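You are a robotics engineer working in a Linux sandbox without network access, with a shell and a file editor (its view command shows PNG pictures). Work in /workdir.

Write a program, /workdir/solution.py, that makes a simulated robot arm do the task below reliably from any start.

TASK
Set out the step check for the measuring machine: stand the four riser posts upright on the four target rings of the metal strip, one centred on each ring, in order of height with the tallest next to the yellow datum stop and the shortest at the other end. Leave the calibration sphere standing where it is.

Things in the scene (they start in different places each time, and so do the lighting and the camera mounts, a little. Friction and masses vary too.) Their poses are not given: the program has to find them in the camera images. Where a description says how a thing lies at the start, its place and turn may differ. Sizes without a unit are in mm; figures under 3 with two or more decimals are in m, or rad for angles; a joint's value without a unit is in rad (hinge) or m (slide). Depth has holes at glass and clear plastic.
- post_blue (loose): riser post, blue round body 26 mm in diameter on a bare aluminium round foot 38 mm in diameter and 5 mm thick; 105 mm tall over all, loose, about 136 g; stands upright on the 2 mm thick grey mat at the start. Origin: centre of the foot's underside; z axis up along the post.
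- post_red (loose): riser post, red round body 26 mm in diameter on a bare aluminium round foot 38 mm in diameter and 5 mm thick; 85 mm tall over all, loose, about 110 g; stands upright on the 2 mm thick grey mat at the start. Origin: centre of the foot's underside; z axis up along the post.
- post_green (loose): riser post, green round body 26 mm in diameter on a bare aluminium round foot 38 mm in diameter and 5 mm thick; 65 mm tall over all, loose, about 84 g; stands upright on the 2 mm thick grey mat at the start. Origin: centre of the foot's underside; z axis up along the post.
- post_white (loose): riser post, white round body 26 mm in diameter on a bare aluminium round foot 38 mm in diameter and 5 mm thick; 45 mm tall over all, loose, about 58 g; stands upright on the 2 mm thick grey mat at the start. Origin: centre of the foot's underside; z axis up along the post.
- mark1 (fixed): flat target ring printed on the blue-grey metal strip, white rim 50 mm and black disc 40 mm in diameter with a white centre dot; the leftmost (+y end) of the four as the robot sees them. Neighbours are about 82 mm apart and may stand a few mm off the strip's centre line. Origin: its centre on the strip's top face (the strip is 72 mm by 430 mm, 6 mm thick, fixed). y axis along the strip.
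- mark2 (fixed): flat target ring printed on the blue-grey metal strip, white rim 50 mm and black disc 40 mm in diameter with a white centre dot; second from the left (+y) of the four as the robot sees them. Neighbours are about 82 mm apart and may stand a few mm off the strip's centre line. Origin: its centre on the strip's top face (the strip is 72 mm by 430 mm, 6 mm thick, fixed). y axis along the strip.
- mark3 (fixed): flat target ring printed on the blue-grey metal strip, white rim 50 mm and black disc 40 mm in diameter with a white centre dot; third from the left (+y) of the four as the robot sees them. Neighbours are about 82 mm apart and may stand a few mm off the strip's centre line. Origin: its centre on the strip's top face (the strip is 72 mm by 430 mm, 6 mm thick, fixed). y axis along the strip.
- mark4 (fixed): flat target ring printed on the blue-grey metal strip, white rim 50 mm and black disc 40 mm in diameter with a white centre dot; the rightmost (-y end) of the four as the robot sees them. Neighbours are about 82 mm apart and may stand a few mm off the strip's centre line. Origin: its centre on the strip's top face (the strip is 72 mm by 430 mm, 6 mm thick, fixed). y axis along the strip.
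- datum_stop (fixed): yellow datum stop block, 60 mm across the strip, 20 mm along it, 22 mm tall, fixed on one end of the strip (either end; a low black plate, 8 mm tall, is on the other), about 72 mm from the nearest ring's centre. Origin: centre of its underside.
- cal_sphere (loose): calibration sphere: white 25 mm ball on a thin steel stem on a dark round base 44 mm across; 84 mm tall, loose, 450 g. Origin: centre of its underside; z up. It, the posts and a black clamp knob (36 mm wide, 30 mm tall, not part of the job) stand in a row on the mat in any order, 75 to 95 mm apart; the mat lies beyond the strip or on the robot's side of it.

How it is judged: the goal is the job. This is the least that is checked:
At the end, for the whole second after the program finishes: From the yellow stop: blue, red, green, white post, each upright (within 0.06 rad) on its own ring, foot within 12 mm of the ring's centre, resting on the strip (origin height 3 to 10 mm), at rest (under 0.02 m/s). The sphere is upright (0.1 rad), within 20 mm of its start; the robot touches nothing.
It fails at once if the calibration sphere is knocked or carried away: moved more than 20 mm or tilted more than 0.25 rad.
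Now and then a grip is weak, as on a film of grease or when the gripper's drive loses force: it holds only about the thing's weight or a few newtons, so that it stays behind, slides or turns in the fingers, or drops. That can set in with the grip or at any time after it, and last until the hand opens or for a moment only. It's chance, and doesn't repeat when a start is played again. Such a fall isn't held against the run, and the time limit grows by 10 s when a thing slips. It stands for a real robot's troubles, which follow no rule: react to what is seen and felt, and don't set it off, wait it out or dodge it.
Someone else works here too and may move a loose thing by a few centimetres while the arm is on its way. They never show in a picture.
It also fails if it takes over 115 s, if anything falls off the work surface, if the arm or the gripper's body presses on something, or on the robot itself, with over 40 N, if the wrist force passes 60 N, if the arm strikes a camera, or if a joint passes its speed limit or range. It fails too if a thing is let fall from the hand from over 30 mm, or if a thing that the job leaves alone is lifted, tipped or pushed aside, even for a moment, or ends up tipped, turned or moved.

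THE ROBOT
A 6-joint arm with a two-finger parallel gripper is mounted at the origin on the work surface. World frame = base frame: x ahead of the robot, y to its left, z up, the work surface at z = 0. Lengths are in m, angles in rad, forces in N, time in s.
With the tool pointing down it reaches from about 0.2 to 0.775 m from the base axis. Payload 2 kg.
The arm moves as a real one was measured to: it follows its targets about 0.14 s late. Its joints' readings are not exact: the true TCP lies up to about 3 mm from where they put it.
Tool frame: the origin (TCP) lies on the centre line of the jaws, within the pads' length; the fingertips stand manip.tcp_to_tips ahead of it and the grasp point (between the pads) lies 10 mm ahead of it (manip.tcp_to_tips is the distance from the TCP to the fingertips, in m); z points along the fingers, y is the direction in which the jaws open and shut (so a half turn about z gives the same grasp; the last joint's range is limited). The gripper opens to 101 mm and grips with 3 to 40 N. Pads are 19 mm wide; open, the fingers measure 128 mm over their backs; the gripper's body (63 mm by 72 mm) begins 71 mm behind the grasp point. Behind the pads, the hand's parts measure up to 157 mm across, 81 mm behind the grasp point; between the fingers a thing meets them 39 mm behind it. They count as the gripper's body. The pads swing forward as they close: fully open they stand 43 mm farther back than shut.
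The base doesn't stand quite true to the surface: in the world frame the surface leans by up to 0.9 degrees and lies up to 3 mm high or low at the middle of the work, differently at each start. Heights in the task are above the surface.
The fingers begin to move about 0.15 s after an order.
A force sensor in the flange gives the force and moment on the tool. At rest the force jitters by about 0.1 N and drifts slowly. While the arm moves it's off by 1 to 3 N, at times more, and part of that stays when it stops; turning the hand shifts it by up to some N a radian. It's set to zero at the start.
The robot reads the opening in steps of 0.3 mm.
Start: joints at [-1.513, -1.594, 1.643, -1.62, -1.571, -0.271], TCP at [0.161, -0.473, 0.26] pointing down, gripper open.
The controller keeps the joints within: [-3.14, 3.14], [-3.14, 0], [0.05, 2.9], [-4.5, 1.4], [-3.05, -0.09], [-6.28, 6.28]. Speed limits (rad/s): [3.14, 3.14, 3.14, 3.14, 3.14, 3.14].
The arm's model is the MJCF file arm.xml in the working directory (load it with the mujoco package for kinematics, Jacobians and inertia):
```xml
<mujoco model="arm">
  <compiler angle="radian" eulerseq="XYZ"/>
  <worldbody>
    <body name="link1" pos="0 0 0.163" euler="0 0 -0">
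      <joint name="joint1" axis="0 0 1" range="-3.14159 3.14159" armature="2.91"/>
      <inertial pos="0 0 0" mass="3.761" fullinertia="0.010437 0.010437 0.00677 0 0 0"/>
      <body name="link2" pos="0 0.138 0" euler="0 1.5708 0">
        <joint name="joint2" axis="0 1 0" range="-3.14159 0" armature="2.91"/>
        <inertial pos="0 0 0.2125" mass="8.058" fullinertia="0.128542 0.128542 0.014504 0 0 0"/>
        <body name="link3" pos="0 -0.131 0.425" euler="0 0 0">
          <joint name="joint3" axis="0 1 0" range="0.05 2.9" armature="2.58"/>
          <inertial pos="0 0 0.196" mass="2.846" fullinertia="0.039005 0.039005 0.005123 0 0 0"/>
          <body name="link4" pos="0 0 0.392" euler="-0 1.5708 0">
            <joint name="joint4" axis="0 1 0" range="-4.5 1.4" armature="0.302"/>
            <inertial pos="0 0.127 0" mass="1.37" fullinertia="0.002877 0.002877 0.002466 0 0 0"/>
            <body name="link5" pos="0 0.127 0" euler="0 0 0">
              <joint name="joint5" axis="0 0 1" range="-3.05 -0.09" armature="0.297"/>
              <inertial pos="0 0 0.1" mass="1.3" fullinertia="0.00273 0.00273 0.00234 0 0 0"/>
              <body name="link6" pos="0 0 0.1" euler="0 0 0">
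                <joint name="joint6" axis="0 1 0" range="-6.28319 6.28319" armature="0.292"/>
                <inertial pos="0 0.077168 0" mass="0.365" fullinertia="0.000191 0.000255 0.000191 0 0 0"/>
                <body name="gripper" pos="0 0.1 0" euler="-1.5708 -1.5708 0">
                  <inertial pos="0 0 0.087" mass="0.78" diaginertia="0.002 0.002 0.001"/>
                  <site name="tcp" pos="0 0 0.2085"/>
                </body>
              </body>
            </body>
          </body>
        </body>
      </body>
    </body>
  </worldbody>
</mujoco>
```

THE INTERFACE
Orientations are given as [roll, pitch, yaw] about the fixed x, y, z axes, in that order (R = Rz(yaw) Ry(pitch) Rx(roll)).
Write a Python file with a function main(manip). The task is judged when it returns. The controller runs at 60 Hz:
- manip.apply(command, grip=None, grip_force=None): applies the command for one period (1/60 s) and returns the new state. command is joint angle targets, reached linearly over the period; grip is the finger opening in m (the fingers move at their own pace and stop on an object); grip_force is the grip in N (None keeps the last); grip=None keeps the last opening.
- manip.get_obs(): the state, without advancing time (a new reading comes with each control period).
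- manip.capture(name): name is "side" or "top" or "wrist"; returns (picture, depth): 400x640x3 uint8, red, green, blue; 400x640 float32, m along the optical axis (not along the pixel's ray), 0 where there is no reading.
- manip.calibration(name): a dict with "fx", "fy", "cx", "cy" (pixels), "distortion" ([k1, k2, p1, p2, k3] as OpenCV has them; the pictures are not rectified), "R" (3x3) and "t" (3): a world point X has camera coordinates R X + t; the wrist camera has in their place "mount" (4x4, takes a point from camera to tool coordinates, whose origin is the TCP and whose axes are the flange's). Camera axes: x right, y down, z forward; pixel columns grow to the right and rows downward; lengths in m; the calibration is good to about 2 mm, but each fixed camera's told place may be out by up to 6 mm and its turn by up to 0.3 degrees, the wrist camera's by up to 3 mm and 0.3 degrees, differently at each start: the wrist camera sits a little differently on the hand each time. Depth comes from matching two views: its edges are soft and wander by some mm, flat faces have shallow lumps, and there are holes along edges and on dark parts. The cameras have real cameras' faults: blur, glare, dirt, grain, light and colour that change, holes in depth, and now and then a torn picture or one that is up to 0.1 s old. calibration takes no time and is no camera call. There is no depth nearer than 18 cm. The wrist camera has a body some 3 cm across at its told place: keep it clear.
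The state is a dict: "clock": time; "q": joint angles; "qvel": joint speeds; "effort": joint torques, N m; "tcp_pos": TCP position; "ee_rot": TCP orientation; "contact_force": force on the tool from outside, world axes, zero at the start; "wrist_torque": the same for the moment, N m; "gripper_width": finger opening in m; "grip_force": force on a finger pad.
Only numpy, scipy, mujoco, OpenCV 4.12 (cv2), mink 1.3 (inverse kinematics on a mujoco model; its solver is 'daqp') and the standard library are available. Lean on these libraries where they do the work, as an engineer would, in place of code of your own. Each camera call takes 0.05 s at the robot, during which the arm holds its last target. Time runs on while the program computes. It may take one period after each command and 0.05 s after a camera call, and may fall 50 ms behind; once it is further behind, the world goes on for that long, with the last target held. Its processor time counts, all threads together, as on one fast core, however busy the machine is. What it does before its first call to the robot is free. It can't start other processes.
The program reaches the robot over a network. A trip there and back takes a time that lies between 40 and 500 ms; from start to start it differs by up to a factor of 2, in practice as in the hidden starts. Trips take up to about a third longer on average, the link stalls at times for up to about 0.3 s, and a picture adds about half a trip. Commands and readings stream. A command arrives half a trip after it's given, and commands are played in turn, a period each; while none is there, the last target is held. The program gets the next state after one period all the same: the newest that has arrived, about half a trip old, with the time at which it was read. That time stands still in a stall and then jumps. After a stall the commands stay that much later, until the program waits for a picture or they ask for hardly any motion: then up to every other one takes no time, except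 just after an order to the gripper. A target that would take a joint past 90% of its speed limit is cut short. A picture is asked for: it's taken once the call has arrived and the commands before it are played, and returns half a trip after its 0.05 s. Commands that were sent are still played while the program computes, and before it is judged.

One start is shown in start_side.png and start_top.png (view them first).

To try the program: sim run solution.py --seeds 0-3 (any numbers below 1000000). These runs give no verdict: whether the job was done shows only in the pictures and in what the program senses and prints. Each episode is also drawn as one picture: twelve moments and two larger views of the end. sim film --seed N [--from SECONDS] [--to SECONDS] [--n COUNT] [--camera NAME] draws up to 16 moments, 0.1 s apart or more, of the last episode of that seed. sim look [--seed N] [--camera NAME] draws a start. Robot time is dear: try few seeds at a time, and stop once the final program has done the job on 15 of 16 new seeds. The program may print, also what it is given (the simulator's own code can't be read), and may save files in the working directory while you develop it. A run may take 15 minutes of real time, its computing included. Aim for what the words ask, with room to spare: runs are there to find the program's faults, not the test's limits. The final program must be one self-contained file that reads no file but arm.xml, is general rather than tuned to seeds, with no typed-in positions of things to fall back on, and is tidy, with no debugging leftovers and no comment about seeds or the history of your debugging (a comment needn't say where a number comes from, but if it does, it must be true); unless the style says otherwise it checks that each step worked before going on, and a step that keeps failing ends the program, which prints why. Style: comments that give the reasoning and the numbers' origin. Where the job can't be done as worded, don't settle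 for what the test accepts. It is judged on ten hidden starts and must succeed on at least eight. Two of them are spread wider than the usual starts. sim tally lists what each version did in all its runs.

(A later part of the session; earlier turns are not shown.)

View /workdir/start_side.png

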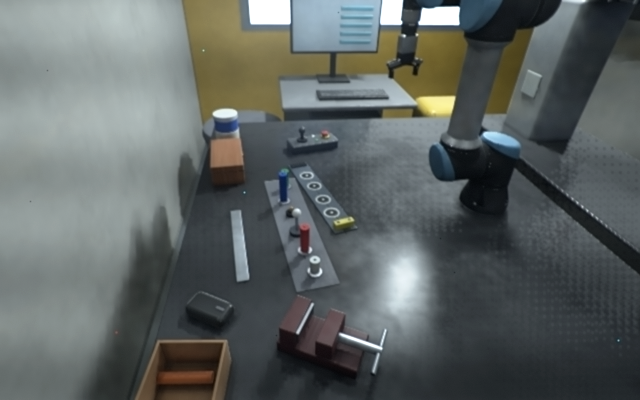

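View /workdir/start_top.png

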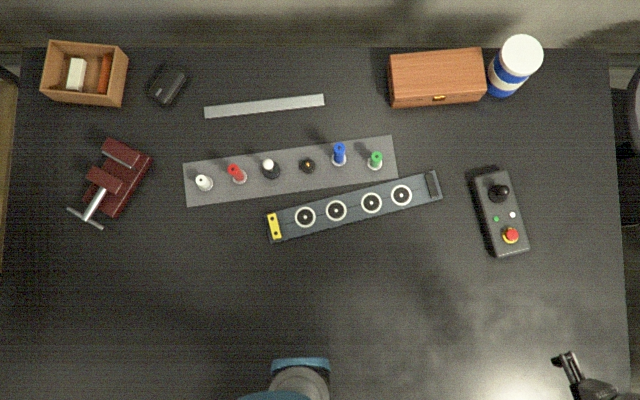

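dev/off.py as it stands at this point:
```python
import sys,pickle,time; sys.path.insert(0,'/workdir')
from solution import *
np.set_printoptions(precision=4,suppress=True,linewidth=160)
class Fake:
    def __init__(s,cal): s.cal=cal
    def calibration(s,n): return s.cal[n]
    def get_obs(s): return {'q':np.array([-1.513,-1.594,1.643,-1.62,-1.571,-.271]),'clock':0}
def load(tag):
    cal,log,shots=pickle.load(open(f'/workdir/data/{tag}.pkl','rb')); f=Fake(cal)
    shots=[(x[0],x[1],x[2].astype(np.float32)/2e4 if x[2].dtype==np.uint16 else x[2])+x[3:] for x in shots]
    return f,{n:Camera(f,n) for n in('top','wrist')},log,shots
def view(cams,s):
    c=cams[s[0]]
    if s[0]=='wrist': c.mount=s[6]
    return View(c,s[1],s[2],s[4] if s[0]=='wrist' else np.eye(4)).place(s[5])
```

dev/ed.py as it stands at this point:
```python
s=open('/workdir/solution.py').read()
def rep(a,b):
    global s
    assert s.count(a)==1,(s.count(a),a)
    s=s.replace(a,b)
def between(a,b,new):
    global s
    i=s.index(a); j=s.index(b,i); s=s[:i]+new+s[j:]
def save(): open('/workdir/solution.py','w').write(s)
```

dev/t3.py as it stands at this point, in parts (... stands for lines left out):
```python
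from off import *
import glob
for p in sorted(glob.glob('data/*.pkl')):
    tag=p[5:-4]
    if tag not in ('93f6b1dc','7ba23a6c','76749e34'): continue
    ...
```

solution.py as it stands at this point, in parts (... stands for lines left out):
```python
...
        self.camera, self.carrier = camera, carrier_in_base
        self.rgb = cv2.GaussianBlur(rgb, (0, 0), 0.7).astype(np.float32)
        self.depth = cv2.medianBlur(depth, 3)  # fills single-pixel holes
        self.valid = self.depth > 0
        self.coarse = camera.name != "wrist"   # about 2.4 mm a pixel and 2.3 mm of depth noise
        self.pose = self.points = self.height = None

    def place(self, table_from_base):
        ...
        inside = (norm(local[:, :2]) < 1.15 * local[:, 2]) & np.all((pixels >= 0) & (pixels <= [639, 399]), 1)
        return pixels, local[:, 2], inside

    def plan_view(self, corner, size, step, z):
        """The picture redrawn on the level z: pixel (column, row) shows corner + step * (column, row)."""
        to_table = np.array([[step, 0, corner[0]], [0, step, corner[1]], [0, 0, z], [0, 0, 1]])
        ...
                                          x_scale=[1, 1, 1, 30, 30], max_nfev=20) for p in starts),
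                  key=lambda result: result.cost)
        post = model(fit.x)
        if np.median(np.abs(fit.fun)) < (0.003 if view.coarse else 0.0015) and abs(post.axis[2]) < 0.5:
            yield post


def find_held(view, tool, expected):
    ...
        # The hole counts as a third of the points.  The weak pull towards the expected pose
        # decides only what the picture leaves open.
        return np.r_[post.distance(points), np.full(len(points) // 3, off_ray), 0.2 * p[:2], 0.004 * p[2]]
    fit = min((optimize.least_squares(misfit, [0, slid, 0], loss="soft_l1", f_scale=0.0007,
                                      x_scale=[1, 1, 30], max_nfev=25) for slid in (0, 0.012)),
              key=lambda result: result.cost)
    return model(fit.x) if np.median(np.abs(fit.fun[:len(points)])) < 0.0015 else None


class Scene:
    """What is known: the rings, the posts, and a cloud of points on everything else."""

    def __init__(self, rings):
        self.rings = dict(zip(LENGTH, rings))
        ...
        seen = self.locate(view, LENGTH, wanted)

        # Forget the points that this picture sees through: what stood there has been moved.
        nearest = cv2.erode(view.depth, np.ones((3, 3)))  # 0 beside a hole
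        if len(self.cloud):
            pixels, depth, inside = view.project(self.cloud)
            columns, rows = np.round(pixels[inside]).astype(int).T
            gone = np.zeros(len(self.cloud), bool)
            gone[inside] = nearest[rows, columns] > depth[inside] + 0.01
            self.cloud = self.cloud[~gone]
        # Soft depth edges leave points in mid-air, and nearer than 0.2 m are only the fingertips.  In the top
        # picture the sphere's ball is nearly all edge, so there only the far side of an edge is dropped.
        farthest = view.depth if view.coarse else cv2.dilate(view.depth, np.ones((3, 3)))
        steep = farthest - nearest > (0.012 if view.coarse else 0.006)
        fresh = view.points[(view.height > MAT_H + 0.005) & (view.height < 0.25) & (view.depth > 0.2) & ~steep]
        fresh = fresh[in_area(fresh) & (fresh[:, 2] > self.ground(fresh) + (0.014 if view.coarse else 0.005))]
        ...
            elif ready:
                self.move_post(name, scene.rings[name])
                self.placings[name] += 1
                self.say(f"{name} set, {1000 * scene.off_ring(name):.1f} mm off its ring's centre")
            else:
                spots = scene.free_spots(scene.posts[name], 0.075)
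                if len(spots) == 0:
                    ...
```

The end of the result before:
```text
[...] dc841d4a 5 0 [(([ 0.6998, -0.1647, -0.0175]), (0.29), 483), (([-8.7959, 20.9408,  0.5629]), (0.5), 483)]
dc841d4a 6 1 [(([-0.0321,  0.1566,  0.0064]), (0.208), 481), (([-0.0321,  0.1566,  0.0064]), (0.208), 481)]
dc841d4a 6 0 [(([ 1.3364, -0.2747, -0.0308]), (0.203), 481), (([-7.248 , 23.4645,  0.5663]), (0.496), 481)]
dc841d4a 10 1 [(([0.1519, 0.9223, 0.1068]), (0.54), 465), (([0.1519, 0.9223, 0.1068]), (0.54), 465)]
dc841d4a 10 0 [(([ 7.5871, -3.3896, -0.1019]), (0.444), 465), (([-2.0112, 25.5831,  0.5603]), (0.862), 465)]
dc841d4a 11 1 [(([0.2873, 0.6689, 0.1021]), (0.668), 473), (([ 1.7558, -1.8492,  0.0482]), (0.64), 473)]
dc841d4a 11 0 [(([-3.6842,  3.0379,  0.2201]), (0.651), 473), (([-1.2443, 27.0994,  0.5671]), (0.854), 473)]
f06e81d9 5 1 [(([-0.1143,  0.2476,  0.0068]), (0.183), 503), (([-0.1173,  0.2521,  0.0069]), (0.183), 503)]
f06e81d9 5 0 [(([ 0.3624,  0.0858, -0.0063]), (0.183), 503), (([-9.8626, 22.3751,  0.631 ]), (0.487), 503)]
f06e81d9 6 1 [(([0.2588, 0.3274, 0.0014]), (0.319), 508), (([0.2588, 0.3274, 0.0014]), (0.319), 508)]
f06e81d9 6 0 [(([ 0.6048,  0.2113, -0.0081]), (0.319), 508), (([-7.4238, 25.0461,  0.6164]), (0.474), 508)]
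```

```bash
cd /workdir; cat > dev/t8.py <<'EOF'
from off import *
import glob, solution
co=solution.centre_on; err=[]; 
for p in sorted(glob.glob('data/*.pkl')):
    tag=p[5:-4]
    if 'survey' in tag: continue
    f,cams,log,shots=load(tag)
    for i,s in enumerate(shots):
        v=view(cams,s)
        if s[3]['gripper_width']>.04:
            if 'lying' not in sys.argv or i in(1,2): continue
            if s[0]=='top': j=Job(f); v.place(np.eye(4)); j.level_on(*v.surface()); v.place(j.arm.table_from_base)
            m=v.colour_margins()
            for n in LENGTH:
                for q in find_lying(v,n,m[n]): print('lying',tag,i,s[0],n,q.foot,q.axis)
        elif 'held' in sys.argv:
            tool=s[5]@s[4]; n=min(LENGTH,key=lambda n:abs(tool[2,3]-.033-LENGTH[n]))
            if tool[2,2]>-.99 or (tag=='dc841d4a' and i>9): continue
            true=Post(n,np.array([0,0,LENGTH[n]-GRIP_DEPTH]),-UP)
            for hole in (1,0):
                solution.centre_on=co if hole else lambda *a:None
                for slid,turn in((0,0),(.006,0),(.012,0),(.004,.2),(.004,-.2)):
                    R=Rotation.from_rotvec([0,turn,0]).as_matrix(); e=Post(n,R@true.foot-slid*UP,R@true.axis)
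                    h=find_held(v,tool,e); d=norm(h.foot-true.foot) if h else np.nan; err.append(d)
                    if not d<.003: print('held',tag,i,n,hole,slid,turn,d)
            solution.centre_on=co
if err: print(len(err),np.nanmax(err),np.isnan(err).sum())
EOF
echo BEFORE; python3 dev/t8.py lying
python3 - <<'EOF'
import sys; sys.path.insert(0,'dev')
from ed import *
between("    fit = min((optimize.least_squares(misfit","\n\nclass Scene",'''    # Further out than these bounds the pads would have lost it.  The short post's few points fit such
    # a pose nearly as well as the true one, so a fit that ends on a bound doesn't count.
    bounds = np.array([[-0.012, -0.012, -0.5], [0.012, 0.017, 0.5]])
    fits = [optimize.least_squares(misfit, [0, slid, 0], bounds=bounds, loss="soft_l1", f_scale=0.0007,
                                   x_scale=[1, 1, 30], max_nfev=30) for slid in (0, 0.008)]
    fits = [fit for fit in fits if np.all((fit.x > 0.95 * bounds[0]) & (fit.x < 0.95 * bounds[1]))
            and np.median(np.abs(fit.fun[:len(points)])) < 0.0015]
    return model(min(fits, key=lambda fit: fit.cost).x) if fits else None
''')
rep('''        if np.median(np.abs(fit.fun)) < (0.003 if view.coarse else 0.0015) and abs(post.axis[2]) < 0.5:
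            yield post
''','''        # A glaring flat face can pass for white and fit a cylinder's crest.  The cylinder would then
        # reach into the surface, or stand where the camera sees only air.
        tolerance = 0.003 if view.coarse else 0.0015
        outline = post.outline()
        if (np.median(np.abs(fit.fun)) < tolerance and abs(post.axis[2]) < 0.5
                and outline[:, 2].min() > -2.5 * tolerance and view.sees_through(outline).mean() < 0.1):
            yield post
''')
rep('''    def plan_view(''','''    def sees_through(self, points):
        """Which of the points the depth shows to be in empty air."""
        pixels, depth, inside = self.project(points)
        columns, rows = np.round(pixels[inside]).astype(int).T
        empty = np.zeros(len(points), bool)
        empty[inside] = self.nearest[rows, columns] > depth[inside] + 0.01
        return empty

    def plan_view(''')
rep("        self.valid = self.depth > 0\n","        self.valid = self.depth > 0\n        self.nearest = cv2.erode(self.depth, np.ones((3, 3)))  # of each pixel's neighbours; 0 beside a hole\n")
between("        nearest = cv2.erode(view.depth","        # Soft depth edges leave",'''        if len(self.cloud):
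            self.cloud = self.cloud[~view.sees_through(self.cloud)]
''')
rep("farthest - nearest >","farthest - view.nearest >")
rep("""                self.say(f"{name} set, {1000 * scene.off_ring(name):.1f} mm off its ring's centre")
""","""                self.say(f"{name} set, {1000 * scene.off_ring(name):.1f} mm off its ring's centre")
""")
save()
EOF
echo AFTER; python3 dev/t8.py lying held
```

```text
BEFORE
lying 4496335f 0 top white [ 0.5818 -0.3912  0.0386] [ 0.4047 -0.8637 -0.3004]
lying 4496335f 0 top white [ 0.5769 -0.0162  0.0348] [ 0.9821  0.0169 -0.1874]
lying 4496335f 0 top white [ 0.5103 -0.4218  0.0288] [ 0.9151  0.4033 -0.0037]
lying 4496335f 3 wrist white [ 0.4223 -0.0771  0.0158] [ 0.9988  0.0483 -0.0056]
lying 4496335f 3 wrist white [ 0.5772 -0.0234  0.0338] [0.9946 0.0831 0.0624]
lying 4496335f 3 wrist white [0.4102 0.3124 0.0008] [0.9992 0.0311 0.0233]
lying 4496335f 4 wrist white [ 0.5889 -0.0335  0.0346] [-0.0404  0.9991 -0.0159]
lying 4496335f 9 wrist white [ 0.4532 -0.0762  0.0154] [-0.9977  0.0558  0.0383]
lying 76749e34 3 wrist white [ 0.4672 -0.0133  0.0348] [ 0.9146  0.4044 -0.0018]
lying 76749e34 4 wrist white [ 0.4672 -0.014   0.035 ] [ 0.8507  0.525  -0.026 ]
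lying 76749e34 7 wrist white [0.5709 0.0148 0.038 ] [0.7951 0.6065 0.0016]
lying 76749e34 8 wrist white [0.568  0.0216 0.0379] [0.9974 0.0636 0.0327]
lying 76749e34 10 wrist white [0.5682 0.0237 0.0377] [ 0.9903 -0.1318  0.0442]
lying 76749e34 12 wrist white [0.5683 0.0205 0.0379] [0.9907 0.132  0.0316]
lying 76749e34 14 wrist white [0.5681 0.0215 0.0378] [0.9989 0.0249 0.0392]
lying 76749e34 15 wrist white [0.5686 0.0288 0.0366] [ 0.9253 -0.3614  0.1146]
lying 76749e34 16 wrist white [0.5686 0.0203 0.0379] [0.9851 0.1715 0.0154]
lying 76749e34 18 wrist white [0.568  0.0218 0.0377] [ 0.9992 -0.0004  0.0411]
lying 76749e34 20 wrist white [0.5684 0.0182 0.0378] [0.9428 0.3307 0.0417]
lying 76749e34 22 wrist white [0.568  0.0218 0.0377] [ 0.9977 -0.0366  0.0575]
lying 76749e34 24 wrist white [0.5686 0.0202 0.0378] [0.9781 0.2072 0.0182]
lying 76749e34 28 wrist white [0.569  0.0171 0.0379] [0.8967 0.442  0.0245]
lying 76749e34 29 wrist white [0.5681 0.0199 0.0377] [0.9847 0.1684 0.0446]
lying 76749e34 30 wrist white [0.568  0.0222 0.0378] [ 0.9985 -0.0429  0.0347]
lying 7ba23a6c 0 top white [0.8191 0.3611 0.0256] [ 0.0432  0.9913 -0.1243]
lying 7ba23a6c 0 top white [0.62   0.1607 0.0328] [ 0.5605  0.8217 -0.1034]
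lying 7ba23a6c 3 wrist white [0.6165 0.18   0.0348] [ 0.5978 -0.801  -0.0338]
lying 7ba23a6c 3 wrist white [0.6131 0.1022 0.003 ] [ 0.9341 -0.3571  0.0034]
lying 7ba23a6c 4 wrist white [0.6141 0.1787 0.0347] [ 0.7288 -0.6846 -0.0144]
lying 7ba23a6c 7 wrist white [0.5301 0.0411 0.002 ] [-0.902   0.4316  0.0109]
lying 7ba23a6c 9 wrist white [ 0.5856 -0.4022  0.0257] [-0.9494 -0.303   0.0829]
lying 7ba23a6c 12 wrist white [0.5299 0.0407 0.0021] [-0.9025  0.4306  0.0105]
lying 7ba23a6c 12 wrist white [ 0.4719 -0.0177  0.039 ] [ 0.9584  0.2847 -0.0225]
lying 7ba23a6c 17 wrist white [0.5294 0.0394 0.0022] [-0.8831  0.4691  0.0118]
lying 7ba23a6c 17 wrist white [ 0.472  -0.0207  0.0382] [0.8563 0.5131 0.0587]
lying 7ba23a6c 18 wrist white [0.5405 0.0361 0.0012] [-0.9073  0.4204  0.0071]
lying 7ba23a6c 18 wrist white [ 0.4885 -0.0053  0.038 ] [-0.4999 -0.865   0.0444]
lying 7ba23a6c 19 wrist white [0.4962 0.0569 0.0013] [ 0.8998 -0.4363  0.0065]
lying 7ba23a6c 19 wrist white [ 0.4912 -0.0075  0.0381] [-0.7615 -0.6471  0.0384]
lying 7ba23a6c 23 wrist white [0.5298 0.0398 0.002 ] [-0.8858  0.4641  0.0033]
lying 7ba23a6c 23 wrist white [ 0.4713 -0.0188  0.0376] [0.9515 0.2921 0.0966]
lying 7ba23a6c 23 wrist white [ 0.4176 -0.4459  0.0303] [ 0.9128  0.1821 -0.3656]
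lying 95082d82 0 top white [0.5591 0.1147 0.0314] [-0.2947  0.8907 -0.3461]
lying 95082d82 3 wrist white [0.5658 0.1172 0.0351] [-0.284   0.9584 -0.0286]
lying 95082d82 4 wrist white [0.5572 0.118  0.0349] [ 0.5065  0.8623 -0.0037]
lying 95082d82 7 wrist white [ 0.4516 -0.1508  0.0021] [0.9834 0.1816 0.0058]
lying 95082d82 8 wrist white [ 0.4534 -0.152   0.0009] [0.9733 0.2278 0.0294]
lying 95082d82 8 wrist white [ 0.4673 -0.0792  0.0373] [-0.9073  0.4175  0.0494]
lying 95082d82 9 wrist white [ 0.4951 -0.1427  0.001 ] [-0.9775 -0.21    0.0186]
lying 95082d82 24 wrist white [0.4189 0.2406 0.0149] [-0.9844 -0.1724  0.0343]
lying 95082d82 24 wrist white [ 0.4514 -0.15    0.0016] [0.9769 0.2133 0.0132]
lying 95082d82 25 wrist white [ 0.4514 -0.1483  0.0015] [0.9894 0.144  0.021 ]
lying af441d65 0 top white [0.8286 0.3818 0.022 ] [-0.8648 -0.4888 -0.1146]
lying af441d65 0 top white [ 0.5225 -0.2024  0.0349] [ 0.6479 -0.7537 -0.11  ]
lying af441d65 3 wrist white [ 0.5302 -0.1436  0.0365] [-0.7136  0.6984 -0.0539]
lying af441d65 4 wrist white [ 0.5282 -0.145   0.0363] [-0.5415  0.8406 -0.0113]
lying af441d65 31 wrist white [ 0.6973 -0.2024  0.0377] [-0.4898 -0.8714  0.0282]
lying bdf78b5b 0 top white [ 0.5431 -0.0436  0.0305] [ 0.216  -0.9072 -0.361 ]
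lying bdf78b5b 0 top white [ 0.5145 -0.2085  0.0317] [ 0.8108 -0.5749 -0.1103]
lying bdf78b5b 3 wrist white [ 0.5354 -0.0544  0.0343] [0.9526 0.3041 0.0056]
lying bdf78b5b 4 wrist white [ 0.5191 -0.1046  0.0034] [-0.2479 -0.9688 -0.0043]
lying bdf78b5b 4 wrist white [ 0.5369 -0.0574  0.0344] [ 0.7821  0.6229 -0.0163]
lying bdf78b5b 10 wrist white [0.4359 0.061  0.0384] [ 0.6355  0.7721 -0.0024]
lying bdf78b5b 11 wrist white [0.4487 0.0594 0.0381] [-0.5011  0.8648 -0.0333]
lying bdf78b5b 11 wrist white [0.4783 0.1418 0.0008] [-0.9968  0.0793  0.0093]
lying bdf78b5b 12 wrist white [0.4496 0.0601 0.0377] [-0.6127  0.7899 -0.0248]
lying bdf78b5b 19 wrist red [0.5825 0.4432 0.0189] [-0.8787  0.4768  0.0221]
lying bdf78b5b 19 wrist white [0.4542 0.0682 0.0385] [-0.9741  0.2221 -0.0431]
lying bdf78b5b 19 wrist white [0.4334 0.1476 0.0007] [ 0.9918 -0.1272  0.0082]
lying bdf78b5b 20 wrist white [0.4542 0.0705 0.0384] [-0.9961  0.0745 -0.048 ]
lying bdf78b5b 20 wrist white [0.4331 0.147  0.0005] [ 0.9946 -0.1026  0.0149]
lying bdf78b5b 26 wrist white [ 0.519  -0.1457  0.0049] [-0.2218  0.9748 -0.0229]
lying bdf78b5b 27 wrist white [ 0.5914 -0.3889  0.0275] [ 0.3611 -0.9325 -0.0093]
lying bdf78b5b 27 wrist white [ 0.3988 -0.2427  0.015 ] [ 0.9962 -0.085   0.0169]
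lying bdf78b5b 28 wrist white [ 0.5922 -0.3887  0.0276] [ 0.3447 -0.9385 -0.0209]
lying bdf78b5b 28 wrist white [ 0.3996 -0.2402  0.0149] [ 0.985  -0.1713  0.0209]
lying bdf78b5b 28 wrist white [0.4504 0.0598 0.0385] [-0.6504  0.7589 -0.0311]
lying bdf78b5b 34 wrist white [ 0.4399 -0.246   0.0151] [-0.9969  0.0742  0.0248]
lying bdf78b5b 35 wrist white [ 0.4394 -0.2447  0.0141] [-0.9966  0.0349  0.075 ]
lying bdf78b5b 35 wrist white [0.4369 0.0604 0.0382] [ 0.5381  0.8428 -0.0031]
lying bdf78b5b 35 wrist white [ 0.5237 -0.1076  0.0046] [-0.4809 -0.8767 -0.0126]
lying d327af89 0 top white [0.5657 0.0432 0.0338] [ 0.989   0.0342 -0.1442]
lying d327af89 0 top white [0.4908 0.1388 0.0021] [-0.9879  0.1487  0.0447]
lying d327af89 0 top white [ 0.3886 -0.2412  0.013 ] [ 0.993  -0.1139  0.031 ]
lying d327af89 4 wrist white [0.573  0.0348 0.0353] [ 0.8186  0.5712 -0.0611]
lying d327af89 4 wrist white [ 0.3968 -0.2411  0.0153] [ 0.9949 -0.1002  0.0082]
lying d327af89 5 wrist white [0.5735 0.034  0.0339] [0.8199 0.5723 0.0179]
lying d327af89 6 wrist red [ 0.345  -0.3728  0.0192] [ 0.8232 -0.5625 -0.0773]
lying d327af89 6 wrist white [ 0.4378 -0.2455  0.0157] [-0.9888  0.1475  0.0241]
lying d327af89 7 wrist red [ 0.3453 -0.3725  0.0187] [ 0.8132 -0.5773 -0.0737]
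lying d327af89 7 wrist red [ 0.8108 -0.3488  0.0331] [ 0.1527 -0.9131 -0.3781]
lying d327af89 8 wrist red [ 0.3451 -0.3725  0.0187] [ 0.8147 -0.5754 -0.0721]
lying d327af89 8 wrist red [ 0.7905 -0.3504  0.034 ] [ 0.0424 -0.9354 -0.3512]
lying d327af89 9 wrist red [ 0.2956 -0.3353  0.019 ] [ 0.8083 -0.5842 -0.0741]
lying d327af89 10 wrist red [ 0.2954 -0.3352  0.0189] [ 0.8108 -0.5808 -0.072 ]
lying d327af89 13 wrist white [ 0.4415 -0.4765  0.0269] [-0.4211  0.906   0.0424]
lying d327af89 14 wrist white [ 0.4415 -0.4776  0.0276] [-0.4047  0.9143  0.0159]
lying d327af89 20 wrist white [0.5747 0.0332 0.035 ] [0.7049 0.7092 0.0126]
lying dc841d4a 0 top white [0.4355 0.1936 0.0333] [-0.5906  0.7869 -0.1787]
lying dc841d4a 3 wrist white [0.4171 0.1966 0.0346] [0.9915 0.126  0.0338]
lying dc841d4a 4 wrist white [0.4172 0.1947 0.0344] [0.9582 0.2848 0.0266]
lying dc841d4a 9 wrist white [ 0.634  -0.0369  0.0374] [ 0.6647  0.7312 -0.1536]
lying dc841d4a 23 wrist white [ 0.5904 -0.0439  0.0376] [0.8216 0.5638 0.0843]
lying dc841d4a 32 wrist white [0.8266 0.3477 0.0164] [ 0.8861 -0.4609  0.0491]
lying dc841d4a 33 wrist white [ 0.6292 -0.1117  0.0007] [-0.997  -0.0719  0.0302]
lying dc841d4a 33 wrist white [ 0.5897 -0.0307  0.0377] [ 0.8722 -0.4874  0.0419]
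lying f06e81d9 0 top white [ 0.5732 -0.0974  0.0303] [ 0.7912 -0.605  -0.0894]
lying f06e81d9 3 wrist white [0.4855 0.1269 0.0358] [-0.6718  0.74   -0.032 ]
lying f06e81d9 4 wrist white [0.489  0.1341 0.0358] [-0.9958  0.0886 -0.0208]
lying f06e81d9 10 wrist red [0.5155 0.48   0.0179] [ 0.884  -0.4656  0.0414]
lying f06e81d9 18 wrist red [0.5142 0.481  0.0177] [ 0.88   -0.473   0.0431]
lying f06e81d9 31 wrist white [ 0.7044 -0.0422  0.0376] [-0.1357 -0.9891  0.0578]
AFTER
lying 4496335f 0 top white [ 0.5818 -0.3912  0.0386] [ 0.4047 -0.8637 -0.3004]
lying 4496335f 0 top white [ 0.5103 -0.4218  0.0288] [ 0.9151  0.4033 -0.0037]
lying 4496335f 3 wrist white [ 0.4223 -0.0771  0.0158] [ 0.9988  0.0483 -0.0056]
held 4496335f 6 white 1 0.012 0 0.005993119331303476
held 4496335f 6 white 0 0.012 0 0.005993119331303476
lying 4496335f 9 wrist white [ 0.4532 -0.0762  0.0154] [-0.9977  0.0558  0.0383]
held 4496335f 10 green 1 0.012 0 0.005429285160303768
held 4496335f 10 green 0 0.012 0 0.004852087111252554
held 4496335f 11 green 1 0.012 0 0.005339080660564466
held 4496335f 11 green 0 0.012 0 0.004829939890865166
held 76749e34 5 white 0 0.004 0.2 0.00576457635188787
held 76749e34 6 white 1 0.012 0 0.0054114743407678665
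held 76749e34 6 white 0 0.012 0 0.0054114743407678665
lying 7ba23a6c 0 top white [0.8191 0.3611 0.0256] [ 0.0432  0.9913 -0.1243]
held 7ba23a6c 5 white 1 0.012 0 0.0058382574508509385
held 7ba23a6c 5 white 0 0.012 0 0.0058382574508509385
held 7ba23a6c 6 white 1 0.004 0.2 0.005560410510874381
held 7ba23a6c 6 white 0 0.004 0.2 0.005560410510874381
lying 7ba23a6c 9 wrist white [ 0.5856 -0.4022  0.0257] [-0.9494 -0.303   0.0829]
held 7ba23a6c 10 green 1 0.012 0 0.004479001075101208
held 7ba23a6c 10 green 0 0.012 0 0.004479001075101208
held 7ba23a6c 11 green 1 0.012 0 0.0046307022285341625
held 7ba23a6c 11 green 0 0.012 0 0.0046307022285341625
held 7ba23a6c 15 red 1 0.012 0 0.0046407248061103475
held 7ba23a6c 15 red 0 0.012 0 0.0046407248061103475
held 7ba23a6c 16 red 1 0.012 0 0.004735706814441195
held 7ba23a6c 16 red 0 0.012 0 0.004735706814441195
held 7ba23a6c 20 blue 1 0.012 0 0.004514824809697206
held 7ba23a6c 20 blue 1 0.004 0.2 nan
held 7ba23a6c 20 blue 0 0.012 0 0.004514824809697206
held 7ba23a6c 20 blue 0 0.004 0.2 0.0045820871881649015
held 7ba23a6c 21 blue 1 0.012 0 0.004616969490587243
held 7ba23a6c 21 blue 1 0.004 0.2 0.004691307185783373
held 7ba23a6c 21 blue 0 0.012 0 0.004616969490587243
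held 7ba23a6c 21 blue 0 0.004 0.2 0.004691307185783373
lying 7ba23a6c 23 wrist white [ 0.4176 -0.4459  0.0303] [ 0.9128  0.1821 -0.3656]
held 95082d82 5 white 1 0.012 0 0.00584971498538606
held 95082d82 5 white 0 0.004 0.2 0.0055102506556123435
held 95082d82 6 white 1 0.012 0 0.005874998340782909
held 95082d82 6 white 0 0.004 0.2 0.005496062270864389
held 95082d82 10 green 1 0.012 0 0.005420258428176227
held 95082d82 10 green 0 0.012 0 0.0047357006371388085
held 95082d82 11 green 1 0.012 0 0.005577117821007639
held 95082d82 11 green 0 0.012 0 0.004759942020038642
held 95082d82 15 red 1 0.012 0 0.005431687960994771
held 95082d82 15 red 0 0.012 0 0.004779149740490897
held 95082d82 16 red 1 0.012 0 0.005609789921032277
held 95082d82 16 red 0 0.012 0 0.004946138198697899
held 95082d82 16 red 0 0.004 0.2 0.004772171650531326
held 95082d82 20 blue 1 0.012 0 0.004984283590481281
held 95082d82 20 blue 1 0.004 0.2 nan
held 95082d82 20 blue 0 0.012 0 0.004654155884156436
held 95082d82 20 blue 0 0.004 0.2 0.004650846849463574
held 95082d82 21 blue 1 0.004 0.2 nan
held 95082d82 21 blue 0 0.012 0 0.004772159740649131
held 95082d82 21 blue 0 0.004 0.2 0.004673787557438214
lying 95082d82 24 wrist white [0.4189 0.2406 0.0149] [-0.9844 -0.1724  0.0343]
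lying af441d65 0 top white [0.8286 0.3818 0.022 ] [-0.8648 -0.4888 -0.1146]
held af441d65 5 white 1 0.012 0 0.00570853498196972
held af441d65 5 white 0 0.012 0 0.005467448813392477
held af441d65 6 white 1 0.012 0 0.005689501509402713
held af441d65 7 white 1 0.012 0 0.005928711699484338
held af441d65 7 white 0 0.006 0 0.005339812764061203
held af441d65 7 white 0 0.012 0 0.005350359178158961
held af441d65 8 white 1 0.012 0 0.006596946622759247
held af441d65 8 white 1 0.004 -0.2 0.0067532450579113395
held af441d65 8 white 0 0.012 0 0.005699522801949379
held af441d65 12 green 1 0.012 0 0.005324055878739274
held af441d65 12 green 0 0.012 0 0.004577717283331607
held af441d65 13 green 1 0.012 0 0.005193908132451678
held af441d65 13 green 0 0.012 0 0.004527663675525453
held af441d65 14 white 1 0 0 nan
held af441d65 14 white 1 0.006 0 nan
held af441d65 14 white 1 0.012 0 nan
held af441d65 14 white 1 0.004 0.2 nan
held af441d65 14 white 1 0.004 -0.2 nan
held af441d65 14 white 0 0 0 0.015422297795427102
held af441d65 14 white 0 0.006 0 nan
held af441d65 14 white 0 0.012 0 nan
held af441d65 14 white 0 0.004 0.2 nan
held af441d65 14 white 0 0.004 -0.2 nan
held af441d65 15 white 1 0 0 0.013975000256629427
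held af441d65 15 white 1 0.006 0 nan
held af441d65 15 white 1 0.012 0 nan
held af441d65 15 white 1 0.004 0.2 nan
held af441d65 15 white 1 0.004 -0.2 nan
held af441d65 15 white 0 0 0 0.014679043260241394
held af441d65 15 white 0 0.006 0 nan
held af441d65 15 white 0 0.012 0 nan
held af441d65 15 white 0 0.004 0.2 nan
held af441d65 15 white 0 0.004 -0.2 nan
held af441d65 19 red 1 0.012 0 0.004860480119408732
held af441d65 19 red 0 0.012 0 0.004194298892842998
held af441d65 19 red 0 0.004 0.2 0.004190954854290133
held af441d65 19 red 0 0.004 -0.2 0.004191729301349326
held af441d65 20 red 1 0.012 0 0.0049265471405116066
held af441d65 20 red 0 0.012 0 0.004309550124870686
held af441d65 20 red 0 0.004 0.2 0.004333790564510733
held af441d65 21 green 1 0 0 nan
held af441d65 21 green 1 0.006 0 nan
held af441d65 21 green 1 0.012 0 nan
held af441d65 21 green 1 0.004 0.2 nan
held af441d65 21 green 1 0.004 -0.2 nan
held af441d65 21 green 0 0 0 0.015444145310684077
held af441d65 21 green 0 0.006 0 nan
held af441d65 21 green 0 0.012 0 nan
held af441d65 21 green 0 0.004 0.2 nan
held af441d65 21 green 0 0.004 -0.2 nan
held af441d65 22 green 1 0 0 0.01018394874111846
held af441d65 22 green 1 0.006 0 nan
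held af441d65 22 green 1 0.012 0 nan
held af441d65 22 green 1 0.004 0.2 0.010246307359375402
held af441d65 22 green 1 0.004 -0.2 0.010210561230421083
held af441d65 22 green 0 0 0 0.014557051180395212
held af441d65 22 green 0 0.006 0 nan
held af441d65 22 green 0 0.012 0 nan
held af441d65 22 green 0 0.004 0.2 nan
held af441d65 22 green 0 0.004 -0.2 nan
held af441d65 26 blue 1 0.012 0 0.005134133544581001
held af441d65 26 blue 1 0.004 0.2 nan
held af441d65 26 blue 0 0.012 0 0.0046633091240398826
held af441d65 26 blue 0 0.004 0.2 0.004615749019075422
held af441d65 27 blue 1 0.012 0 0.004978466506824363
held af441d65 27 blue 1 0.004 0.2 nan
held af441d65 27 blue 0 0.012 0 0.004604530371959536
held af441d65 27 blue 0 0.004 0.2 0.004575028916616864
held af441d65 28 red 1 0 0 nan
held af441d65 28 red 1 0.006 0 nan
held af441d65 28 red 1 0.012 0 nan
held af441d65 28 red 1 0.004 0.2 nan
held af441d65 28 red 1 0.004 -0.2 nan
held af441d65 28 red 0 0 0 0.015229954801725737
held af441d65 28 red 0 0.006 0 nan
held af441d65 28 red 0 0.012 0 nan
held af441d65 28 red 0 0.004 0.2 nan
held af441d65 28 red 0 0.004 -0.2 nan
held af441d65 29 red 1 0 0 0.00853339429242429
held af441d65 29 red 1 0.006 0 0.008585096777633115
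held af441d65 29 red 1 0.012 0 nan
held af441d65 29 red 1 0.004 0.2 0.008488676545694145
held af441d65 29 red 1 0.004 -0.2 0.008395500358407759
held af441d65 29 red 0 0 0 0.014476695155532477
held af441d65 29 red 0 0.006 0 nan
held af441d65 29 red 0 0.012 0 nan
held af441d65 29 red 0 0.004 0.2 nan
held af441d65 29 red 0 0.004 -0.2 nan
held bdf78b5b 5 white 1 0.012 0 0.0059569358175489045
held bdf78b5b 5 white 0 0.012 0 0.005384244344008383
held bdf78b5b 5 white 0 0.004 0.2 0.005399573133313986
held bdf78b5b 7 white 1 0.012 0 0.0062012476092333365
held bdf78b5b 7 white 0 0.006 0 0.005249590149752415
held bdf78b5b 7 white 0 0.012 0 0.005257293485342642
held bdf78b5b 8 white 1 0.012 0 0.006769577839616919
held bdf78b5b 8 white 0 0.006 0 0.00543365229795868
held bdf78b5b 8 white 0 0.012 0 0.005444317330745146
held bdf78b5b 13 green 1 0.012 0 0.005931662107501207
held bdf78b5b 13 green 0 0.012 0 0.005169959413091455
held bdf78b5b 14 green 1 0.012 0 0.004834898110123685
held bdf78b5b 14 green 0 0.012 0 0.004834898110123685
held bdf78b5b 15 white 1 0 0 nan
held bdf78b5b 15 white 1 0.006 0 nan
held bdf78b5b 15 white 1 0.012 0 nan
held bdf78b5b 15 white 1 0.004 0.2 nan
held bdf78b5b 15 white 1 0.004 -0.2 nan
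held bdf78b5b 15 white 0 0 0 0.01460837635755307
held bdf78b5b 15 white 0 0.006 0 nan
held bdf78b5b 15 white 0 0.012 0 nan
held bdf78b5b 15 white 0 0.004 0.2 nan
held bdf78b5b 15 white 0 0.004 -0.2 nan
held bdf78b5b 16 white 1 0 0 nan
held bdf78b5b 16 white 1 0.006 0 nan
held bdf78b5b 16 white 1 0.012 0 nan
held bdf78b5b 16 white 1 0.004 0.2 nan
held bdf78b5b 16 white 1 0.004 -0.2 nan
held bdf78b5b 16 white 0 0 0 0.014645696290177982
held bdf78b5b 16 white 0 0.006 0 nan
held bdf78b5b 16 white 0 0.012 0 nan
held bdf78b5b 16 white 0 0.004 0.2 nan
held bdf78b5b 16 white 0 0.004 -0.2 nan
held bdf78b5b 17 white 1 0 0 0.012493611138001175
held bdf78b5b 17 white 1 0.006 0 nan
held bdf78b5b 17 white 1 0.012 0 nan
held bdf78b5b 17 white 1 0.004 0.2 nan
held bdf78b5b 17 white 1 0.004 -0.2 nan
held bdf78b5b 17 white 0 0 0 0.013456510451855573
held bdf78b5b 17 white 0 0.006 0 nan
held bdf78b5b 17 white 0 0.012 0 nan
held bdf78b5b 17 white 0 0.004 0.2 nan
held bdf78b5b 17 white 0 0.004 -0.2 nan
lying bdf78b5b 19 wrist red [0.5825 0.4432 0.0189] [-0.8787  0.4768  0.0221]
held bdf78b5b 21 red 1 0.012 0 0.005423682934286627
held bdf78b5b 21 red 0 0.012 0 0.004736608391323666
held bdf78b5b 22 red 1 0.012 0 0.004718492786611917
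held bdf78b5b 22 red 0 0.012 0 0.004718492786611917
held bdf78b5b 23 green 1 0 0 nan
held bdf78b5b 23 green 1 0.006 0 nan
held bdf78b5b 23 green 1 0.012 0 nan
held bdf78b5b 23 green 1 0.004 0.2 nan
held bdf78b5b 23 green 1 0.004 -0.2 nan
held bdf78b5b 23 green 0 0 0 0.015082631644664168
held bdf78b5b 23 green 0 0.006 0 nan
held bdf78b5b 23 green 0 0.012 0 nan
held bdf78b5b 23 green 0 0.004 0.2 nan
held bdf78b5b 23 green 0 0.004 -0.2 nan
held bdf78b5b 24 green 1 0 0 nan
held bdf78b5b 24 green 1 0.006 0 nan
held bdf78b5b 24 green 1 0.012 0 nan
held bdf78b5b 24 green 1 0.004 0.2 nan
held bdf78b5b 24 green 1 0.004 -0.2 nan
held bdf78b5b 24 green 0 0 0 0.014802723201892262
held bdf78b5b 24 green 0 0.006 0 nan
held bdf78b5b 24 green 0 0.012 0 nan
held bdf78b5b 24 green 0 0.004 0.2 nan
held bdf78b5b 24 green 0 0.004 -0.2 nan
held bdf78b5b 25 green 1 0 0 0.008369811752987167
held bdf78b5b 25 green 1 0.006 0 0.00839374021125287
held bdf78b5b 25 green 1 0.012 0 nan
held bdf78b5b 25 green 1 0.004 0.2 0.008413160060675872
held bdf78b5b 25 green 1 0.004 -0.2 0.008424435869678518
held bdf78b5b 25 green 0 0 0 0.013355626860089176
held bdf78b5b 25 green 0 0.006 0 nan
held bdf78b5b 25 green 0 0.012 0 nan
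held bdf78b5b 25 green 0 0.004 0.2 nan
held bdf78b5b 25 green 0 0.004 -0.2 nan
lying bdf78b5b 27 wrist white [ 0.5914 -0.3889  0.0275] [ 0.3611 -0.9325 -0.0093]
lying bdf78b5b 28 wrist white [ 0.5922 -0.3887  0.0276] [ 0.3447 -0.9385 -0.0209]
held bdf78b5b 29 blue 1 0.012 0 0.004679221847044706
held bdf78b5b 29 blue 1 0.004 0.2 nan
held bdf78b5b 29 blue 0 0.012 0 0.004679221847044706
held bdf78b5b 29 blue 0 0.004 0.2 0.0048459899432847274
held bdf78b5b 30 blue 1 0.004 0.2 0.004709284483727639
held bdf78b5b 30 blue 0 0.004 0.2 0.004709284483727639
held bdf78b5b 31 red 1 0 0 0.014960457003966518
held bdf78b5b 31 red 1 0.006 0 nan
held bdf78b5b 31 red 1 0.012 0 nan
held bdf78b5b 31 red 1 0.004 0.2 nan
held bdf78b5b 31 red 1 0.004 -0.2 nan
held bdf78b5b 31 red 0 0 0 0.014960457003966518
held bdf78b5b 31 red 0 0.006 0 nan
held bdf78b5b 31 red 0 0.012 0 nan
held bdf78b5b 31 red 0 0.004 0.2 nan
held bdf78b5b 31 red 0 0.004 -0.2 nan
held bdf78b5b 32 red 1 0 0 0.014623483414961164
held bdf78b5b 32 red 1 0.006 0 nan
held bdf78b5b 32 red 1 0.012 0 nan
held bdf78b5b 32 red 1 0.004 0.2 nan
held bdf78b5b 32 red 1 0.004 -0.2 nan
held bdf78b5b 32 red 0 0 0 0.014623483414961164
held bdf78b5b 32 red 0 0.006 0 nan
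held bdf78b5b 32 red 0 0.012 0 nan
held bdf78b5b 32 red 0 0.004 0.2 nan
held bdf78b5b 32 red 0 0.004 -0.2 nan
held bdf78b5b 33 red 1 0 0 0.013750891899517994
held bdf78b5b 33 red 1 0.006 0 nan
held bdf78b5b 33 red 1 0.012 0 nan
held bdf78b5b 33 red 1 0.004 0.2 nan
held bdf78b5b 33 red 1 0.004 -0.2 nan
held bdf78b5b 33 red 0 0 0 0.013750891899517994
held bdf78b5b 33 red 0 0.006 0 nan
held bdf78b5b 33 red 0 0.012 0 nan
held bdf78b5b 33 red 0 0.004 0.2 nan
held bdf78b5b 33 red 0 0.004 -0.2 nan
lying bdf78b5b 34 wrist white [ 0.4399 -0.246   0.0151] [-0.9969  0.0742  0.0248]
lying d327af89 0 top white [ 0.3886 -0.2412  0.013 ] [ 0.993  -0.1139  0.031 ]
lying d327af89 4 wrist white [ 0.3968 -0.2411  0.0153] [ 0.9949 -0.1002  0.0082]
lying d327af89 6 wrist red [ 0.345  -0.3728  0.0192] [ 0.8232 -0.5625 -0.0773]
lying d327af89 6 wrist white [ 0.4378 -0.2455  0.0157] [-0.9888  0.1475  0.0241]
lying d327af89 7 wrist red [ 0.3453 -0.3725  0.0187] [ 0.8132 -0.5773 -0.0737]
lying d327af89 8 wrist red [ 0.3451 -0.3725  0.0187] [ 0.8147 -0.5754 -0.0721]
lying d327af89 9 wrist red [ 0.2956 -0.3353  0.019 ] [ 0.8083 -0.5842 -0.0741]
lying d327af89 10 wrist red [ 0.2954 -0.3352  0.0189] [ 0.8108 -0.5808 -0.072 ]
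held d327af89 18 red 1 0.012 0 0.005387776417754417
held d327af89 18 red 0 0.004 0.2 0.004607536112093723
held d327af89 19 red 1 0.012 0 0.00526743736976089
held d327af89 19 red 0 0.012 0 0.00464972347135239
held d327af89 19 red 0 0.004 0.2 0.004560432025950242
held dc841d4a 5 white 1 0.012 0 0.006033296565243939
held dc841d4a 6 white 1 0.012 0 0.005929615335728817
lying dc841d4a 32 wrist white [0.8266 0.3477 0.0164] [ 0.8861 -0.4609  0.0491]
held f06e81d9 5 white 1 0.012 0 0.005606897968532147
held f06e81d9 5 white 0 0.012 0 0.005606897968532147
held f06e81d9 7 white 1 0.012 0 0.005352891095742813
held f06e81d9 7 white 0 0.006 0 0.005344940707644287
held f06e81d9 7 white 0 0.012 0 0.005352891095742813
held f06e81d9 8 white 1 0.012 0 0.0054322581444496264
held f06e81d9 8 white 0 0.012 0 0.0054322581444496264
lying f06e81d9 10 wrist red [0.5155 0.48   0.0179] [ 0.884  -0.4656  0.0414]
held f06e81d9 12 green 1 0.012 0 0.004886674923162633
held f06e81d9 12 green 0 0.012 0 0.004886674923162633
held f06e81d9 13 green 1 0.012 0 0.004675239054097963
held f06e81d9 13 green 0 0.012 0 0.004675239054097963
held f06e81d9 14 white 1 0 0 nan
held f06e81d9 14 white 1 0.006 0 nan
held f06e81d9 14 white 1 0.012 0 nan
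held f06e81d9 14 white 1 0.004 0.2 nan
held f06e81d9 14 white 1 0.004 -0.2 nan
held f06e81d9 14 white 0 0 0 0.015409160259443435
held f06e81d9 14 white 0 0.006 0 nan
held f06e81d9 14 white 0 0.012 0 nan
held f06e81d9 14 white 0 0.004 0.2 nan
held f06e81d9 14 white 0 0.004 -0.2 nan
held f06e81d9 15 white 1 0 0 nan
held f06e81d9 15 white 1 0.006 0 nan
held f06e81d9 15 white 1 0.012 0 nan
held f06e81d9 15 white 1 0.004 0.2 nan
held f06e81d9 15 white 1 0.004 -0.2 nan
held f06e81d9 15 white 0 0 0 0.014592777238708157
held f06e81d9 15 white 0 0.006 0 nan
held f06e81d9 15 white 0 0.012 0 nan
held f06e81d9 15 white 0 0.004 0.2 nan
held f06e81d9 15 white 0 0.004 -0.2 nan
lying f06e81d9 18 wrist red [0.5142 0.481  0.0177] [ 0.88   -0.473   0.0431]
held f06e81d9 19 red 1 0.012 0 0.004361331622022272
held f06e81d9 19 red 1 0.004 0.2 0.004378849863277697
held f06e81d9 19 red 0 0.012 0 0.004361331622022272
held f06e81d9 19 red 0 0.004 0.2 0.004378849863277697
held f06e81d9 20 red 1 0.012 0 0.004121266361392136
held f06e81d9 20 red 0 0.012 0 0.004121266361392136
held f06e81d9 20 red 0 0.004 0.2 0.004274876674393987
held f06e81d9 21 green 1 0 0 nan
held f06e81d9 21 green 1 0.006 0 nan
held f06e81d9 21 green 1 0.012 0 nan
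held f06e81d9 21 green 1 0.004 0.2 nan
held f06e81d9 21 green 1 0.004 -0.2 nan
held f06e81d9 21 green 0 0 0 0.015346457847310407
held f06e81d9 21 green 0 0.006 0 nan
held f06e81d9 21 green 0 0.012 0 nan
held f06e81d9 21 green 0 0.004 0.2 nan
held f06e81d9 21 green 0 0.004 -0.2 nan
held f06e81d9 22 green 1 0 0 0.010290338532978744
held f06e81d9 22 green 1 0.006 0 nan
held f06e81d9 22 green 1 0.012 0 nan
held f06e81d9 22 green 1 0.004 0.2 nan
held f06e81d9 22 green 1 0.004 -0.2 nan
held f06e81d9 22 green 0 0 0 0.014371309703864582
held f06e81d9 22 green 0 0.006 0 nan
held f06e81d9 22 green 0 0.012 0 nan
held f06e81d9 22 green 0 0.004 0.2 nan
held f06e81d9 22 green 0 0.004 -0.2 nan
held f06e81d9 26 blue 1 0.012 0 0.004481284479182647
held f06e81d9 26 blue 1 0.004 0.2 nan
held f06e81d9 26 blue 0 0.012 0 0.004481284479182647
held f06e81d9 26 blue 0 0.004 0.2 0.004418991520037694
held f06e81d9 27 blue 1 0.012 0 0.004510447990478509
held f06e81d9 27 blue 1 0.004 0.2 0.0045187533214768065
held f06e81d9 27 blue 0 0.012 0 0.004510447990478509
held f06e81d9 27 blue 0 0.004 0.2 0.0045187533214768065
held f06e81d9 28 red 1 0 0 0.015428072367457132
held f06e81d9 28 red 1 0.006 0 nan
held f06e81d9 28 red 1 0.012 0 nan
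held f06e81d9 28 red 1 0.004 0.2 nan
held f06e81d9 28 red 1 0.004 -0.2 nan
held f06e81d9 28 red 0 0 0 0.015428072367457132
held f06e81d9 28 red 0 0.006 0 nan
held f06e81d9 28 red 0 0.012 0 nan
held f06e81d9 28 red 0 0.004 0.2 nan
held f06e81d9 28 red 0 0.004 -0.2 nan
held f06e81d9 29 red 1 0 0 0.01449313791137604
held f06e81d9 29 red 1 0.006 0 nan
held f06e81d9 29 red 1 0.012 0 nan
held f06e81d9 29 red 1 0.004 0.2 nan
held f06e81d9 29 red 1 0.004 -0.2 nan
held f06e81d9 29 red 0 0 0 0.01449313791137604
held f06e81d9 29 red 0 0.006 0 nan
held f06e81d9 29 red 0 0.012 0 nan
held f06e81d9 29 red 0 0.004 0.2 nan
held f06e81d9 29 red 0 0.004 -0.2 nan
780 0.015444145310684077 177
```

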